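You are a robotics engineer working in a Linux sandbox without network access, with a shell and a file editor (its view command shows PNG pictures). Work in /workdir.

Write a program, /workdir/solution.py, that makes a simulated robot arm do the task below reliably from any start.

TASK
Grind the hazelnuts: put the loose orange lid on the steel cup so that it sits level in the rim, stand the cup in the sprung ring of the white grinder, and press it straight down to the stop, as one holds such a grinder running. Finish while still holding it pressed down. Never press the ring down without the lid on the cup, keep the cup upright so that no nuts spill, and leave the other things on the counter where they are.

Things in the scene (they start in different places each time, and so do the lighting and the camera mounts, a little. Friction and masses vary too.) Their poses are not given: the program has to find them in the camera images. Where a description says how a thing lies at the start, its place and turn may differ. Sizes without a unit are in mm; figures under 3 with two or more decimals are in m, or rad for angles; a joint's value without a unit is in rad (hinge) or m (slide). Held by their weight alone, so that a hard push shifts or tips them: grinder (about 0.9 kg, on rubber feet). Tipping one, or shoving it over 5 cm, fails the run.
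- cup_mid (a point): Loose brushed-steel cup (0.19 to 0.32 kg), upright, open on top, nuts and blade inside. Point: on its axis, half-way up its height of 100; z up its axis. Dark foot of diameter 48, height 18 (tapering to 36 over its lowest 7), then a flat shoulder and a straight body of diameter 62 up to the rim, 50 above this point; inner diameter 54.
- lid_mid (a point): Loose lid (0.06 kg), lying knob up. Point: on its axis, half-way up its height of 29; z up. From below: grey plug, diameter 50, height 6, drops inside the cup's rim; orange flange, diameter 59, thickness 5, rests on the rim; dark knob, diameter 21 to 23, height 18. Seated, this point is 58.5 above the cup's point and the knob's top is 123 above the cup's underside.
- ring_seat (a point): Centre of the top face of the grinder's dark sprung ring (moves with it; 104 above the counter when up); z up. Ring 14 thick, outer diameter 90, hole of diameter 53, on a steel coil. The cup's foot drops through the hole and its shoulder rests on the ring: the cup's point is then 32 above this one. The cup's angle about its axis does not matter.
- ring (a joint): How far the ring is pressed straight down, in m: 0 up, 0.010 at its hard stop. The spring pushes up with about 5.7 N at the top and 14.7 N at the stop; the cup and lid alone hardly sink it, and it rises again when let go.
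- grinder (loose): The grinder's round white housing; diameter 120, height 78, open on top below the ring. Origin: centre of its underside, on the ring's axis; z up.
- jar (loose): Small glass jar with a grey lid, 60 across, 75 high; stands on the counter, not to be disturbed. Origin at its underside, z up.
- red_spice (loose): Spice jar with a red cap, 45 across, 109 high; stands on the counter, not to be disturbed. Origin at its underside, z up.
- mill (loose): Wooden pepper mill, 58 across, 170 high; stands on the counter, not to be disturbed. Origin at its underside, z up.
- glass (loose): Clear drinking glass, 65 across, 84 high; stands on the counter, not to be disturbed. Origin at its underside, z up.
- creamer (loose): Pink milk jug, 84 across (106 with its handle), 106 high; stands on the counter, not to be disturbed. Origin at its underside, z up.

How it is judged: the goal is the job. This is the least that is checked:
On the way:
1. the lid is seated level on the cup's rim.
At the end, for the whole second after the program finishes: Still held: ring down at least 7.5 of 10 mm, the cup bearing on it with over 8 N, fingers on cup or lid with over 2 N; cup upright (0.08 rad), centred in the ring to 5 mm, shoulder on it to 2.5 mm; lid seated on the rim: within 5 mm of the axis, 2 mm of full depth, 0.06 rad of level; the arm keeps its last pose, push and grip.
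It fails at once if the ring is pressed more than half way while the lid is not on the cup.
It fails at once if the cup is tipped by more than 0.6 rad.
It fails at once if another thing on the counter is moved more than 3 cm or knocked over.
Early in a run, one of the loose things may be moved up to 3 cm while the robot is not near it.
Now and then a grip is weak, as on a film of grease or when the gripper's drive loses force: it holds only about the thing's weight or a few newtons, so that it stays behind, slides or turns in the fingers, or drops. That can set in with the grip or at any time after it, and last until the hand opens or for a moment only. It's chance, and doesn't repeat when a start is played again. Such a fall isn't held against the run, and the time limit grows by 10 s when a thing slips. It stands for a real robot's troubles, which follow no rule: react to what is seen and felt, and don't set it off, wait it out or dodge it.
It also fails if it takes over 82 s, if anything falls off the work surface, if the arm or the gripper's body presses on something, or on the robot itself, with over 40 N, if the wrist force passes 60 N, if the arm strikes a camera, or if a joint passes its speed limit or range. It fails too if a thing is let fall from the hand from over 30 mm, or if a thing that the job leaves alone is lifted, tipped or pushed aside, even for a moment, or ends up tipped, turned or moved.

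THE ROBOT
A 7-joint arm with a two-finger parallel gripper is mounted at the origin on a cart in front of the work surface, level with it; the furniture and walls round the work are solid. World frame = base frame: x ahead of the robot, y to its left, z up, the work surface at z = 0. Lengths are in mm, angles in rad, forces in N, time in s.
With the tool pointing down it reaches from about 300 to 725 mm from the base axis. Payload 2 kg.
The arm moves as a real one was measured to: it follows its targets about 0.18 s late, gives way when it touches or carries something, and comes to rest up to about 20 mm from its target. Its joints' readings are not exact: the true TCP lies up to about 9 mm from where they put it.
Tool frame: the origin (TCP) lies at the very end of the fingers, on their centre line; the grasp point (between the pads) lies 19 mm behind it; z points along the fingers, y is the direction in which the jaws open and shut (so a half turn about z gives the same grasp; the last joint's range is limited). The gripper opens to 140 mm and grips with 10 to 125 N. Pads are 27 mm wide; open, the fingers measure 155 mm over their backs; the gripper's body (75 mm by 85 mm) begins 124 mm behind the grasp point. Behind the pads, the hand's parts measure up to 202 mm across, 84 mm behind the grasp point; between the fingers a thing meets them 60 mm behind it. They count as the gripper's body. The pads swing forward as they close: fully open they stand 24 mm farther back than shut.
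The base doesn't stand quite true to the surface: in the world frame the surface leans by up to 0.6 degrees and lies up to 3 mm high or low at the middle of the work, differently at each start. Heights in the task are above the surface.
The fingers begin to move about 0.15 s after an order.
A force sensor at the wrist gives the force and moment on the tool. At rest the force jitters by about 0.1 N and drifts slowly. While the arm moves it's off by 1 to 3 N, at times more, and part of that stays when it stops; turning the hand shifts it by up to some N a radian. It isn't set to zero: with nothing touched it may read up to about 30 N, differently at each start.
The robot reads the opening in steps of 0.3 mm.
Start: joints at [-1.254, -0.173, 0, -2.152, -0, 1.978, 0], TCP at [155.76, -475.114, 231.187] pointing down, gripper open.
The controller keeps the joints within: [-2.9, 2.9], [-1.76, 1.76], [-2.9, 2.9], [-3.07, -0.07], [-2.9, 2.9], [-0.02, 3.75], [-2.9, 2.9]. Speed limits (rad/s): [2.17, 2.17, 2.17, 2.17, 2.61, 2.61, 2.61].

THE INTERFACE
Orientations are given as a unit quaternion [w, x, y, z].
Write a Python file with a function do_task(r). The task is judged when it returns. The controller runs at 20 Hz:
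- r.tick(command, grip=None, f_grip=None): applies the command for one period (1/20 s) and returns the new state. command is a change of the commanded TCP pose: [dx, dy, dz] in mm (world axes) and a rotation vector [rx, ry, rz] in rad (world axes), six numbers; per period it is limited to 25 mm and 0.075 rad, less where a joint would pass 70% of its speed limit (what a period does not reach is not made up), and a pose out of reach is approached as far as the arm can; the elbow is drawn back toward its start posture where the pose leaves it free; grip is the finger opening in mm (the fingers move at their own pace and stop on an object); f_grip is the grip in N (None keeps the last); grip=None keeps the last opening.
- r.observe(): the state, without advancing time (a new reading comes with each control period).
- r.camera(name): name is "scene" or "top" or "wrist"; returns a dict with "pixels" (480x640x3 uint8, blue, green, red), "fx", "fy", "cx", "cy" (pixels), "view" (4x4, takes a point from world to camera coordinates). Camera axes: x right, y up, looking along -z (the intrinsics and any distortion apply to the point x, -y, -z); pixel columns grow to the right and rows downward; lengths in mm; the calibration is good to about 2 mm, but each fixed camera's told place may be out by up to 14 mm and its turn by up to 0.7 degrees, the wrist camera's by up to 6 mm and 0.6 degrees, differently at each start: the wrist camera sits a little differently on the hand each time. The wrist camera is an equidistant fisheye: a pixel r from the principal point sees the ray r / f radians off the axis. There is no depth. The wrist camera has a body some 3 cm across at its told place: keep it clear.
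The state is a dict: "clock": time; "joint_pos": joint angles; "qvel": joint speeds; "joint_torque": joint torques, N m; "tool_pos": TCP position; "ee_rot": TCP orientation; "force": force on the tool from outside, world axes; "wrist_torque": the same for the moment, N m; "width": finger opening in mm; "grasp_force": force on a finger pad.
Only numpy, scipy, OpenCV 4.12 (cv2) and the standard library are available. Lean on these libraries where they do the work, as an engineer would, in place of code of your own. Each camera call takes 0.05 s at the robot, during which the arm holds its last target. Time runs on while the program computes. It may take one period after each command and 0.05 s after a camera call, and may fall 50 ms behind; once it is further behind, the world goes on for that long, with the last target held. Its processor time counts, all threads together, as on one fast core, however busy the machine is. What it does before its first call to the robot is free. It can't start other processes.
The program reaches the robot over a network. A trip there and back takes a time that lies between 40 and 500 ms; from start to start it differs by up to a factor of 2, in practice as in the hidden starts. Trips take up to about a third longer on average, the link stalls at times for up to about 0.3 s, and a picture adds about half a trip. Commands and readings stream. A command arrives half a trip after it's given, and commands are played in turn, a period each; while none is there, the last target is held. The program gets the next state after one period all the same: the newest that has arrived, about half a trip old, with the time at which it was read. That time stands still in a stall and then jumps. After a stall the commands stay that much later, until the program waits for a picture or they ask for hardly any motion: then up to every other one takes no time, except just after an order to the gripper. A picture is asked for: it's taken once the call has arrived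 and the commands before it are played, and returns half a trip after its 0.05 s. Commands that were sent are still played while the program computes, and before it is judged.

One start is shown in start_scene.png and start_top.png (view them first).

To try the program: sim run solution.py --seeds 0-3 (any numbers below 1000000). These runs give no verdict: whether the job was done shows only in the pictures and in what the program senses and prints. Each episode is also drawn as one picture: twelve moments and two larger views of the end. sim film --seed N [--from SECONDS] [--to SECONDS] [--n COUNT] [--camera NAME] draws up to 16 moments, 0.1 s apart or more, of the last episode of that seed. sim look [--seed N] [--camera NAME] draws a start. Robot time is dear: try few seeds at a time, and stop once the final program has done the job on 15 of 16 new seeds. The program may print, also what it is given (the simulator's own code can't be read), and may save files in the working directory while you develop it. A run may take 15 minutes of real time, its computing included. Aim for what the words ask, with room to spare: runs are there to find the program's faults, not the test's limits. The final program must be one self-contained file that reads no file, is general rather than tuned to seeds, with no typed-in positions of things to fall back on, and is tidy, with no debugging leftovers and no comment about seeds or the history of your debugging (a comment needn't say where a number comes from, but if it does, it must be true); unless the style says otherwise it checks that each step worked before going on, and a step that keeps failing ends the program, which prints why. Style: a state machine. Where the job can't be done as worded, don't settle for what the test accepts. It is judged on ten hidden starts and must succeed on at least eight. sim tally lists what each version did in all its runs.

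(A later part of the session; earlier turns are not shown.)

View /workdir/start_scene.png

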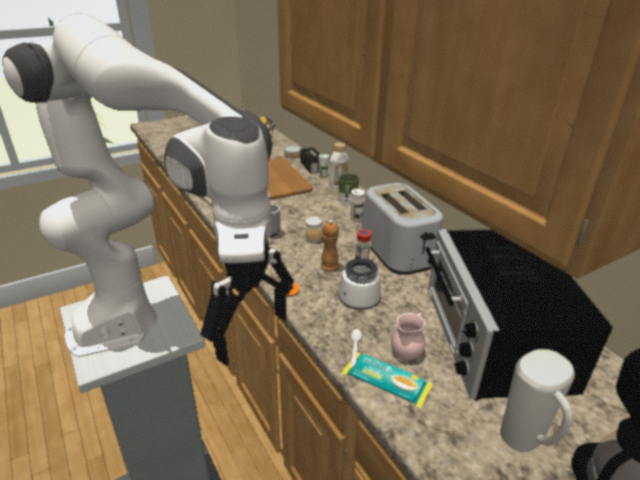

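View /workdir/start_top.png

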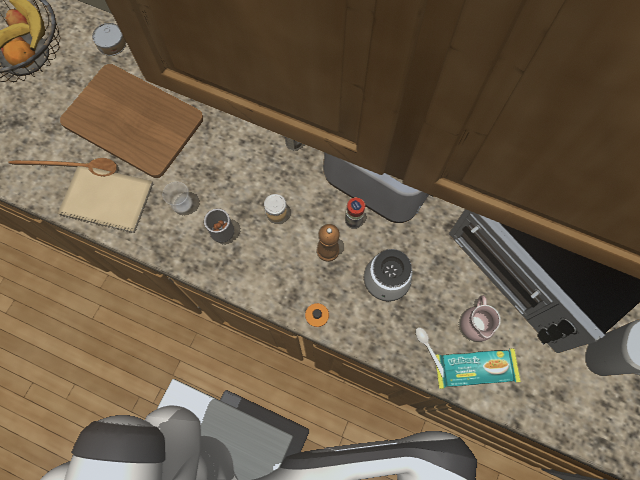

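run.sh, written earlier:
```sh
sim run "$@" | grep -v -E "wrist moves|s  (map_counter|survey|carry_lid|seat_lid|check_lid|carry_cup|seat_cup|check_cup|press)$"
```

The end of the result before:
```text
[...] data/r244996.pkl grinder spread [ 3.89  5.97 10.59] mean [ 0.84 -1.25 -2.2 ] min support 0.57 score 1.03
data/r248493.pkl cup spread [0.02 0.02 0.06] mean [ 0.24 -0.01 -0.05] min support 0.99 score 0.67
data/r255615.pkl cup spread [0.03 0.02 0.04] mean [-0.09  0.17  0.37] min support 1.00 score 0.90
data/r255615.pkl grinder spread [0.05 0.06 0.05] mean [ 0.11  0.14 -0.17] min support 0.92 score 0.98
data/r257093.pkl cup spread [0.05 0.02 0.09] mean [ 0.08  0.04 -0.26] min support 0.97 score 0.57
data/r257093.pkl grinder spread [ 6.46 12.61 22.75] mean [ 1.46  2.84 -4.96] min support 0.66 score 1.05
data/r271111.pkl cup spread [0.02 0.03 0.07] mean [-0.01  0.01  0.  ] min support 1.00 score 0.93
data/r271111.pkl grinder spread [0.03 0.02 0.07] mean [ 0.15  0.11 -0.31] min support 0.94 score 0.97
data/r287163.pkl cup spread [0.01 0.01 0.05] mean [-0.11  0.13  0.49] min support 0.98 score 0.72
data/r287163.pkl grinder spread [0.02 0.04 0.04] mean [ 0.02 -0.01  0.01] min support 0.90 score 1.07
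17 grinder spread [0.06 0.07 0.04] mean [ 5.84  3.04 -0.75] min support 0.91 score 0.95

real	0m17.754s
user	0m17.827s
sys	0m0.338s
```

```bash
cd /workdir && (python3 -m pyflakes solution.py 2>&1 | head); awk 'length>120{print FILENAME": "FNR}' solution.py; python3 - <<'E'
import re,ast
s=open('/workdir/solution.py').read()
t=ast.parse(s)
names=set()
for n in ast.walk(t):
    if isinstance(n,(ast.FunctionDef,ast.ClassDef)):names.add(n.name)
    if isinstance(n,ast.Name):names.add(n.id)
    if isinstance(n,ast.Attribute) and isinstance(n.value,ast.Name) and n.value.id=='self':names.add(n.attr)
print([n for n in names if len(re.findall(r'\b'+n+r'\b',s))<2])
E
sim run solution.py --seeds 101-104
```

```text
['do_task', 'print', 'getattr', 'sorted', 'super']
seed 101: ran (45.08 s, 0.57 s of it while the program computed)
  peaks (forces smoothed over 0.04 s; joint_speed as a share of its limit): {'wrist_N': 19.86, 'joint_speed': 0.37}
  printed:
      0.0 s  map_counter
      0.0 s  survey
      3.3 s  grasp_lid
     10.6 s  carry_lid
     14.2 s  seat_lid
     19.6 s  the lid stopped 0.4 mm above its seat
     20.3 s  check_lid
     21.0 s  the lid is 0.2 mm off centre, 0.0 mm high and leans 0.033 rad
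     21.0 s  grasp_cup
     26.6 s  carry_cup
     29.2 s  seat_cup
     35.9 s  the cup stopped 3.1 mm above its seat
     37.1 s  check_cup
     37.5 s  the lid is 1.4 mm off centre, 1.0 mm high and leans 0.009 rad
     37.5 s  press
     43.4 s  pressed 11.1 mm with 19.9 N (0.5 N sideways)
     43.4 s  the lid is 0.7 mm off centre, -0.4 mm high and leans 0.019 rad
     43.4 s  done: holding the cup pressed down
seed 102: ran (44.99 s, 0.74 s of it while the program computed)
  peaks (forces smoothed over 0.04 s; joint_speed as a share of its limit): {'wrist_N': 20.38, 'joint_speed': 0.32}
  printed:
      0.0 s  map_counter
      0.0 s  survey
      3.3 s  grasp_lid
      9.9 s  carry_lid
     13.3 s  seat_lid
     19.3 s  the lid stopped -0.2 mm above its seat
     20.1 s  check_lid
     20.5 s  the lid is 0.9 mm off centre, -0.5 mm high and leans 0.031 rad
     20.5 s  grasp_cup
     26.8 s  carry_cup
     30.2 s  seat_cup
     35.5 s  the cup stopped 4.3 mm above its seat
     36.7 s  check_cup
     37.0 s  the lid is 2.4 mm off centre, 3.4 mm high and leans 0.011 rad
     37.0 s  press
     43.4 s  pressed 11.2 mm with 20.1 N (0.0 N sideways)
     43.4 s  the lid is 0.4 mm off centre, -0.8 mm high and leans 0.017 rad
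     43.4 s  done: holding the cup pressed down
seed 103: ran (49.73 s, 0.83 s of it while the program computed)
  peaks (forces smoothed over 0.04 s; joint_speed as a share of its limit): {'wrist_N': 20.37, 'joint_speed': 0.41}
  printed:
      0.0 s  map_counter
      0.0 s  survey
      6.2 s  the grinder has been moved
      6.2 s  grasp_lid
     14.9 s  carry_lid
     18.7 s  seat_lid
     25.0 s  the lid stopped -1.5 mm above its seat
     25.7 s  check_lid
     26.2 s  the lid is 1.7 mm off centre, -0.9 mm high and leans 0.024 rad
     26.2 s  grasp_cup
     32.0 s  carry_cup
     34.0 s  seat_cup
     40.4 s  the cup stopped 2.3 mm above its seat
     41.7 s  check_cup
     42.0 s  the lid is 1.6 mm off centre, 1.1 mm high and leans 0.011 rad
     42.0 s  press
     48.1 s  pressed 11.4 mm with 20.1 N (0.2 N sideways)
     48.1 s  the lid is 0.5 mm off centre, -0.9 mm high and leans 0.008 rad
     48.1 s  done: holding the cup pressed down
seed 104: ran (52.53 s, 0.76 s of it while the program computed)
  peaks (forces smoothed over 0.04 s; joint_speed as a share of its limit): {'wrist_N': 20.02, 'joint_speed': 0.57}
  printed:
      0.0 s  map_counter
      0.0 s  survey
      5.0 s  the cup has been moved
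      5.0 s  grasp_lid
     12.3 s  carry_lid
     17.2 s  seat_lid
     23.6 s  the lid stopped -0.7 mm above its seat
     24.3 s  check_lid
     25.4 s  the lid is 1.4 mm off centre, -0.9 mm high and leans 0.006 rad
     25.4 s  the creamer has been moved
     25.4 s  grasp_cup
     33.4 s  carry_cup
     35.6 s  seat_cup
     41.8 s  the cup stopped 3.3 mm above its seat
     43.0 s  check_cup
     43.5 s  the lid is 3.1 mm off centre, 1.8 mm high and leans 0.009 rad
     43.5 s  press
     50.8 s  pressed 11.2 mm with 20.0 N (0.4 N sideways)
     50.8 s  the lid is 1.4 mm off centre, -0.3 mm high and leans 0.002 rad
     50.8 s  done: holding the cup pressed down
seed 101 drawn, picture: /workdir/pics/film_24_101.png
seed 102 drawn, picture: /workdir/pics/film_24_102.png
seed 103 drawn, picture: /workdir/pics/film_24_103.png
seed 104 drawn, picture: /workdir/pics/film_24_104.png
4 run
```

View /workdir/pics/film_24_104.png

```bash
cd /workdir && sim tally | tail -20
```

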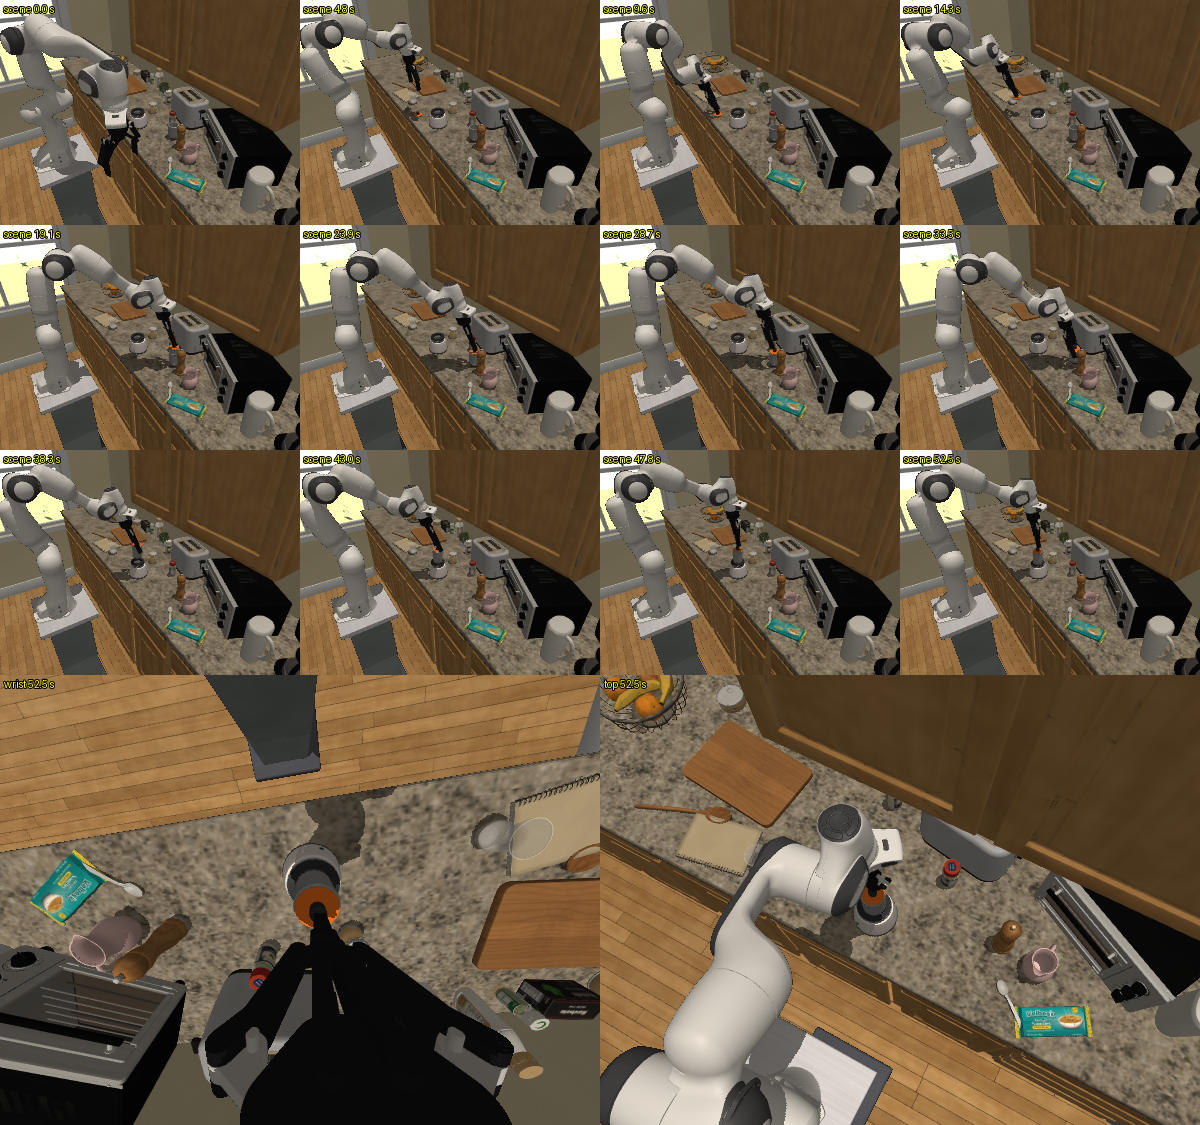

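```text
versions 1-1: 1 runs
version 2, probe1.py: 1 runs, on seeds 1; peak wrist force 30 N, highest fall 0 mm, largest shift of a thing to be left alone 0 mm
version 3, probe2.py: 1 runs, on seeds 4; peak wrist force 1 N, highest fall 0 mm, largest shift of a thing to be left alone 0 mm
version 4, dev.py: 1 runs, on seeds 1; peak wrist force 4 N, highest fall 0 mm, largest shift of a thing to be left alone 0 mm
version 5, dev.py: 1 runs, on seeds 1; peak wrist force 20 N, highest fall 1 mm, largest shift of a thing to be left alone 0 mm
version 6, dev.py: 4 runs, on seeds 6,8,20,31; peak wrist force 20 N, highest fall 4 mm, largest shift of a thing to be left alone 0 mm
version 7, exp.py: 2 runs, on seeds 6,20; peak wrist force 4 N, highest fall 0 mm, largest shift of a thing to be left alone 0 mm
version 8, dev.py: 4 runs, on seeds 6,15,26,41; peak wrist force 20 N, highest fall 2 mm, largest shift of a thing to be left alone 0 mm
version 9, inj1.py: 1 runs, on seeds 5; peak wrist force 20 N, highest fall 24 mm, largest shift of a thing to be left alone 0 mm
version 10, inj2.py: 1 runs, on seeds 19; peak wrist force 20 N, highest fall 111 mm, largest shift of a thing to be left alone 0 mm
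version 11, inj1.py: 1 runs, on seeds 17; peak wrist force 8 N, highest fall 14 mm, largest shift of a thing to be left alone 0 mm
version 12, dev.py: 2 runs, on seeds 21,32; peak wrist force 20 N, highest fall 0 mm, largest shift of a thing to be left alone 0 mm
version 13, solution.py as it stands: 4 runs, on seeds 101-104; peak wrist force 20 N, highest fall 0 mm, largest shift of a thing to be left alone 0 mm
```

```bash
cd /workdir && sh run.sh solution.py --seeds 105-108; sim tally | tail -1
```

```text
seed 105: ran (44.67 s, 0.82 s of it while the program computed)
  peaks (forces smoothed over 0.04 s; joint_speed as a share of its limit): {'wrist_N': 19.97, 'joint_speed': 0.35}
  printed:
      3.5 s  grasp_lid
      9.9 s  the grinder has been moved
     19.7 s  the lid stopped 1.6 mm above its seat
     21.2 s  the lid is 0.6 mm off centre, 1.1 mm high and leans 0.015 rad
     21.2 s  grasp_cup
     35.0 s  the cup stopped 3.6 mm above its seat
     36.6 s  the lid is 3.0 mm off centre, 2.8 mm high and leans 0.017 rad
     43.0 s  pressed 11.2 mm with 20.1 N (0.3 N sideways)
     43.0 s  the lid is 1.0 mm off centre, -0.1 mm high and leans 0.023 rad
     43.0 s  done: holding the cup pressed down
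seed 106: ran (46.6 s, 0.5 s of it while the program computed)
  peaks (forces smoothed over 0.04 s; joint_speed as a share of its limit): {'wrist_N': 19.84, 'joint_speed': 0.4}
  printed:
      5.1 s  the grinder has been moved
      5.1 s  grasp_lid
     21.1 s  the lid stopped -1.4 mm above its seat
     22.9 s  the lid is 1.0 mm off centre, -1.6 mm high and leans 0.022 rad
     22.9 s  grasp_cup
     37.2 s  the cup stopped 1.5 mm above its seat
     38.9 s  the lid is 1.9 mm off centre, -0.2 mm high and leans 0.015 rad
     44.9 s  pressed 11.2 mm with 20.0 N (0.2 N sideways)
     44.9 s  the lid is 1.4 mm off centre, 0.1 mm high and leans 0.022 rad
     44.9 s  done: holding the cup pressed down
seed 107: ran (46.37 s, 0.57 s of it while the program computed)
  peaks (forces smoothed over 0.04 s; joint_speed as a share of its limit): {'wrist_N': 19.99, 'joint_speed': 0.39}
  printed:
      3.4 s  grasp_lid
     19.1 s  the lid stopped 1.4 mm above its seat
     20.6 s  the lid is 1.1 mm off centre, 0.6 mm high and leans 0.014 rad
     20.6 s  grasp_cup
     36.5 s  the cup stopped 1.9 mm above its seat
     38.1 s  the lid is 0.8 mm off centre, 0.4 mm high and leans 0.026 rad
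     44.7 s  pressed 11.1 mm with 20.0 N (0.8 N sideways)
     44.7 s  the lid is 1.0 mm off centre, -0.6 mm high and leans 0.013 rad
     44.7 s  done: holding the cup pressed down
seed 108: ran (45.43 s, 0.59 s of it while the program computed)
  peaks (forces smoothed over 0.04 s; joint_speed as a share of its limit): {'wrist_N': 20.01, 'joint_speed': 0.4}
  printed:
      3.2 s  the cup has been moved
      3.2 s  grasp_lid
     19.9 s  the lid stopped 1.2 mm above its seat
     21.3 s  the lid is 0.6 mm off centre, 0.3 mm high and leans 0.023 rad
     21.3 s  grasp_cup
     35.6 s  the cup stopped 2.9 mm above its seat
     37.4 s  the lid is 1.1 mm off centre, 1.1 mm high and leans 0.015 rad
     43.8 s  pressed 11.2 mm with 20.0 N (0.6 N sideways)
     43.8 s  the lid is 0.8 mm off centre, -0.4 mm high and leans 0.027 rad
     43.8 s  done: holding the cup pressed down
seed 105 drawn, picture: /workdir/pics/film_28_105.png
seed 106 drawn, picture: /workdir/pics/film_28_106.png
seed 107 drawn, picture: /workdir/pics/film_28_107.png
seed 108 drawn, picture: /workdir/pics/film_28_108.png
4 run
version 13, solution.py as it stands: 8 runs, on seeds 101-108; peak wrist force 20 N, highest fall 0 mm, largest shift of a thing to be left alone 0 mm
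```

```bash
cd /workdir && sh run.sh solution.py --seeds 109-112; sim tally | tail -1
```

```text
seed 109: ran (47.23 s, 0.88 s of it while the program computed)
  peaks (forces smoothed over 0.04 s; joint_speed as a share of its limit): {'wrist_N': 20.05, 'joint_speed': 0.54}
  printed:
      4.8 s  the cup has been moved
      4.8 s  grasp_lid
     21.7 s  the lid stopped 0.2 mm above its seat
     23.1 s  the lid is 1.5 mm off centre, -1.2 mm high and leans 0.030 rad
     23.1 s  grasp_cup
     37.0 s  the cup stopped 3.9 mm above its seat
     38.7 s  the lid is 1.5 mm off centre, 2.7 mm high and leans 0.017 rad
     45.6 s  pressed 11.1 mm with 20.2 N (0.2 N sideways)
     45.6 s  the lid is 1.6 mm off centre, -1.1 mm high and leans 0.023 rad
     45.6 s  done: holding the cup pressed down
seed 110: ran (48.63 s, 0.7 s of it while the program computed)
  peaks (forces smoothed over 0.04 s; joint_speed as a share of its limit): {'wrist_N': 20.19, 'joint_speed': 0.37}
  printed:
      5.1 s  the cup has been moved
      5.1 s  grasp_lid
     22.4 s  the lid stopped -1.0 mm above its seat
     23.9 s  the lid is 1.0 mm off centre, -1.1 mm high and leans 0.016 rad
     23.9 s  grasp_cup
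     39.0 s  the cup stopped 4.8 mm above its seat
     40.6 s  the lid is 1.5 mm off centre, 3.2 mm high and leans 0.039 rad
     46.9 s  pressed 11.2 mm with 20.1 N (0.1 N sideways)
     46.9 s  the lid is 0.9 mm off centre, -0.4 mm high and leans 0.008 rad
     46.9 s  done: holding the cup pressed down
seed 111: ran (46.71 s, 0.59 s of it while the program computed)
  peaks (forces smoothed over 0.04 s; joint_speed as a share of its limit): {'wrist_N': 19.82, 'joint_speed': 0.39}
  printed:
      4.8 s  the grinder has been moved
      4.8 s  grasp_lid
     20.9 s  the lid stopped -0.1 mm above its seat
     22.3 s  the lid is 1.3 mm off centre, -0.9 mm high and leans 0.014 rad
     22.3 s  grasp_cup
     37.2 s  the cup stopped 3.0 mm above its seat
     38.8 s  the lid is 1.9 mm off centre, 1.8 mm high and leans 0.010 rad
     45.0 s  pressed 11.2 mm with 19.9 N (0.5 N sideways)
     45.0 s  the lid is 0.5 mm off centre, -0.5 mm high and leans 0.009 rad
     45.0 s  done: holding the cup pressed down
seed 112: ran (47.67 s, 0.69 s of it while the program computed)
  peaks (forces smoothed over 0.04 s; joint_speed as a share of its limit): {'wrist_N': 19.75, 'joint_speed': 0.22}
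  printed:
      6.8 s  the grinder has been moved
      6.8 s  grasp_lid
     24.3 s  the lid stopped -0.5 mm above its seat
     25.6 s  the lid is 0.3 mm off centre, -0.8 mm high and leans 0.013 rad
     25.6 s  grasp_cup
     37.8 s  the cup stopped 4.9 mm above its seat
     39.8 s  the lid is 2.3 mm off centre, 2.6 mm high and leans 0.016 rad
     46.1 s  pressed 11.2 mm with 20.0 N (0.2 N sideways)
     46.1 s  the lid is 1.2 mm off centre, 0.1 mm high and leans 0.008 rad
     46.1 s  done: holding the cup pressed down
seed 109 drawn, picture: /workdir/pics/film_32_109.png
seed 110 drawn, picture: /workdir/pics/film_32_110.png
seed 111 drawn, picture: /workdir/pics/film_32_111.png
seed 112 drawn, picture: /workdir/pics/film_32_112.png
4 run
version 13, solution.py as it stands: 12 runs, on seeds 101-112; peak wrist force 20 N, highest fall 0 mm, largest shift of a thing to be left alone 0 mm
```

```bash
cd /workdir && sh run.sh solution.py --seeds 113-116; sim tally | tail -1
```

```text
seed 113: ran (46.98 s, 0.53 s of it while the program computed)
  peaks (forces smoothed over 0.04 s; joint_speed as a share of its limit): {'wrist_N': 19.81, 'joint_speed': 0.41}
  printed:
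      3.4 s  grasp_lid
     10.8 s  the grinder has been moved
     19.8 s  the lid stopped -0.6 mm above its seat
     21.3 s  the lid is 0.9 mm off centre, -0.9 mm high and leans 0.015 rad
     21.3 s  grasp_cup
     37.3 s  the cup stopped 3.8 mm above its seat
     39.0 s  the lid is 2.7 mm off centre, 2.5 mm high and leans 0.007 rad
     45.3 s  pressed 11.3 mm with 20.0 N (0.5 N sideways)
     45.3 s  the lid is 1.0 mm off centre, -0.7 mm high and leans 0.022 rad
     45.3 s  done: holding the cup pressed down
seed 114: ran (41.66 s, 0.64 s of it while the program computed)
  peaks (forces smoothed over 0.04 s; joint_speed as a share of its limit): {'wrist_N': 19.33, 'joint_speed': 0.48}
  printed:
      3.2 s  grasp_lid
      9.5 s  the cup has been moved
     17.9 s  the lid stopped 1.0 mm above its seat
     19.0 s  the lid is 0.6 mm off centre, 1.1 mm high and leans 0.025 rad
     19.0 s  grasp_cup
     32.4 s  the cup stopped 4.1 mm above its seat
     34.0 s  the lid is 1.1 mm off centre, 2.6 mm high and leans 0.009 rad
     40.1 s  pressed 11.2 mm with 19.3 N (0.6 N sideways)
     40.1 s  the lid is 0.5 mm off centre, -0.6 mm high and leans 0.014 rad
     40.1 s  done: holding the cup pressed down
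seed 115: ran (46.83 s, 0.67 s of it while the program computed)
  peaks (forces smoothed over 0.04 s; joint_speed as a share of its limit): {'wrist_N': 20.13, 'joint_speed': 0.41}
  printed:
      3.4 s  the cup has been moved
      3.4 s  grasp_lid
     20.3 s  the lid stopped -1.1 mm above its seat
     21.8 s  the lid is 0.2 mm off centre, -1.1 mm high and leans 0.036 rad
     21.8 s  grasp_cup
     37.1 s  the cup stopped 4.5 mm above its seat
     38.8 s  the lid is 1.7 mm off centre, 3.4 mm high and leans 0.020 rad
     45.1 s  pressed 11.2 mm with 19.9 N (0.1 N sideways)
     45.1 s  the lid is 0.6 mm off centre, -0.8 mm high and leans 0.018 rad
     45.1 s  done: holding the cup pressed down
seed 116: ran (49.05 s, 0.65 s of it while the program computed)
  peaks (forces smoothed over 0.04 s; joint_speed as a share of its limit): {'wrist_N': 20.2, 'joint_speed': 0.37}
  printed:
      4.6 s  grasp_lid
     12.4 s  the cup has been moved
     20.8 s  the lid stopped -0.1 mm above its seat
     22.3 s  the lid is 0.6 mm off centre, 0.1 mm high and leans 0.010 rad
     22.3 s  grasp_cup
     39.1 s  the cup stopped 3.1 mm above its seat
     41.0 s  the lid is 2.4 mm off centre, 1.1 mm high and leans 0.016 rad
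     47.4 s  pressed 11.2 mm with 20.2 N (0.4 N sideways)
     47.4 s  the lid is 0.6 mm off centre, -0.2 mm high and leans 0.025 rad
     47.4 s  done: holding the cup pressed down
seed 113 drawn, picture: /workdir/pics/film_36_113.png
seed 114 drawn, picture: /workdir/pics/film_36_114.png
seed 115 drawn, picture: /workdir/pics/film_36_115.png
seed 116 drawn, picture: /workdir/pics/film_36_116.png
4 run
version 13, solution.py as it stands: 16 runs, on seeds 101-116; peak wrist force 20 N, highest fall 0 mm, largest shift of a thing to be left alone 0 mm
```

```bash
cd /workdir && python3 - <<'E'
import cv2,glob,numpy as np
T=[]
for s in range(101,117):
    im=cv2.imread(glob.glob(f'pics/film_*_{s}.png')[0])
    w=im[675:,:600];t=im[675:,600:]
    a=cv2.resize(w[130:290,250:390],(210,240),interpolation=cv2.INTER_CUBIC)
    b=cv2.resize(t[60:400,130:470],(240,240),interpolation=cv2.INTER_AREA)
    c=np.hstack([a,b]);cv2.putText(c,str(s),(4,18),0,.6,(0,255,255),2);T.append(c)
cv2.imwrite('ends.png',np.vstack([np.hstack(T[i:i+4]) for i in range(0,16,4)]))
E
grep -n -i -E "seed|debug|todo|open\(|pickle" solution.py; wc -l solution.py
```

View /workdir/ends.png

```text
1295 solution.py
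```

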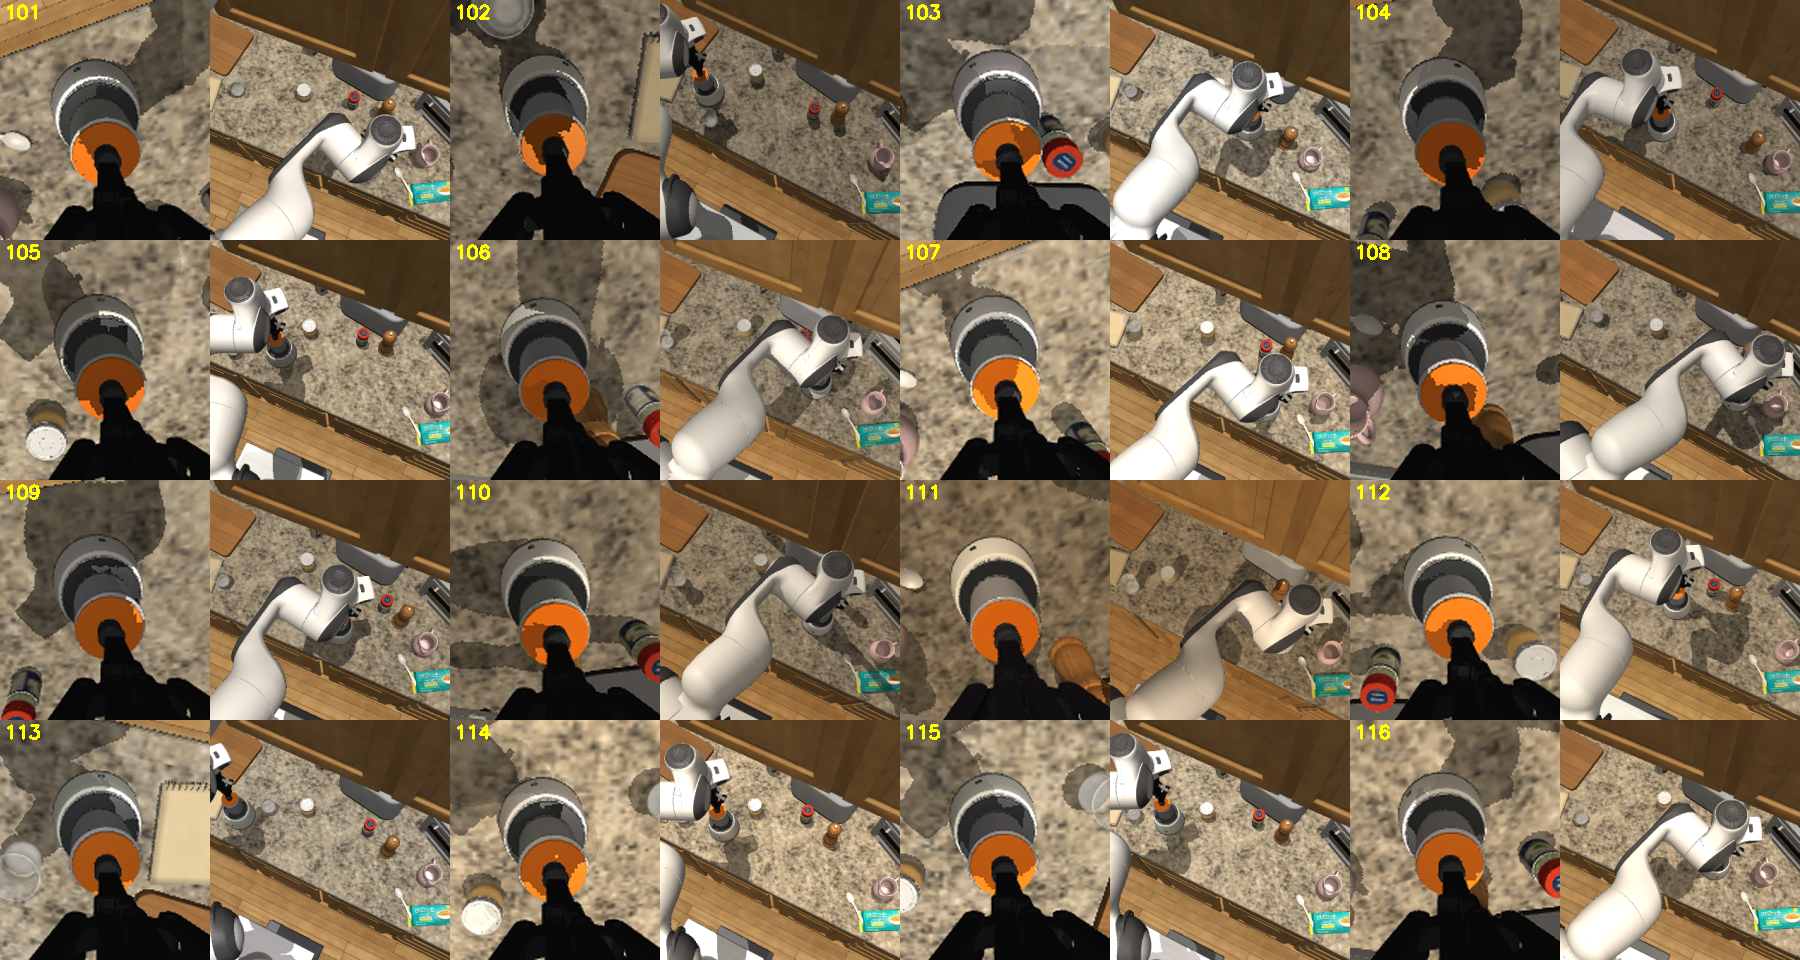

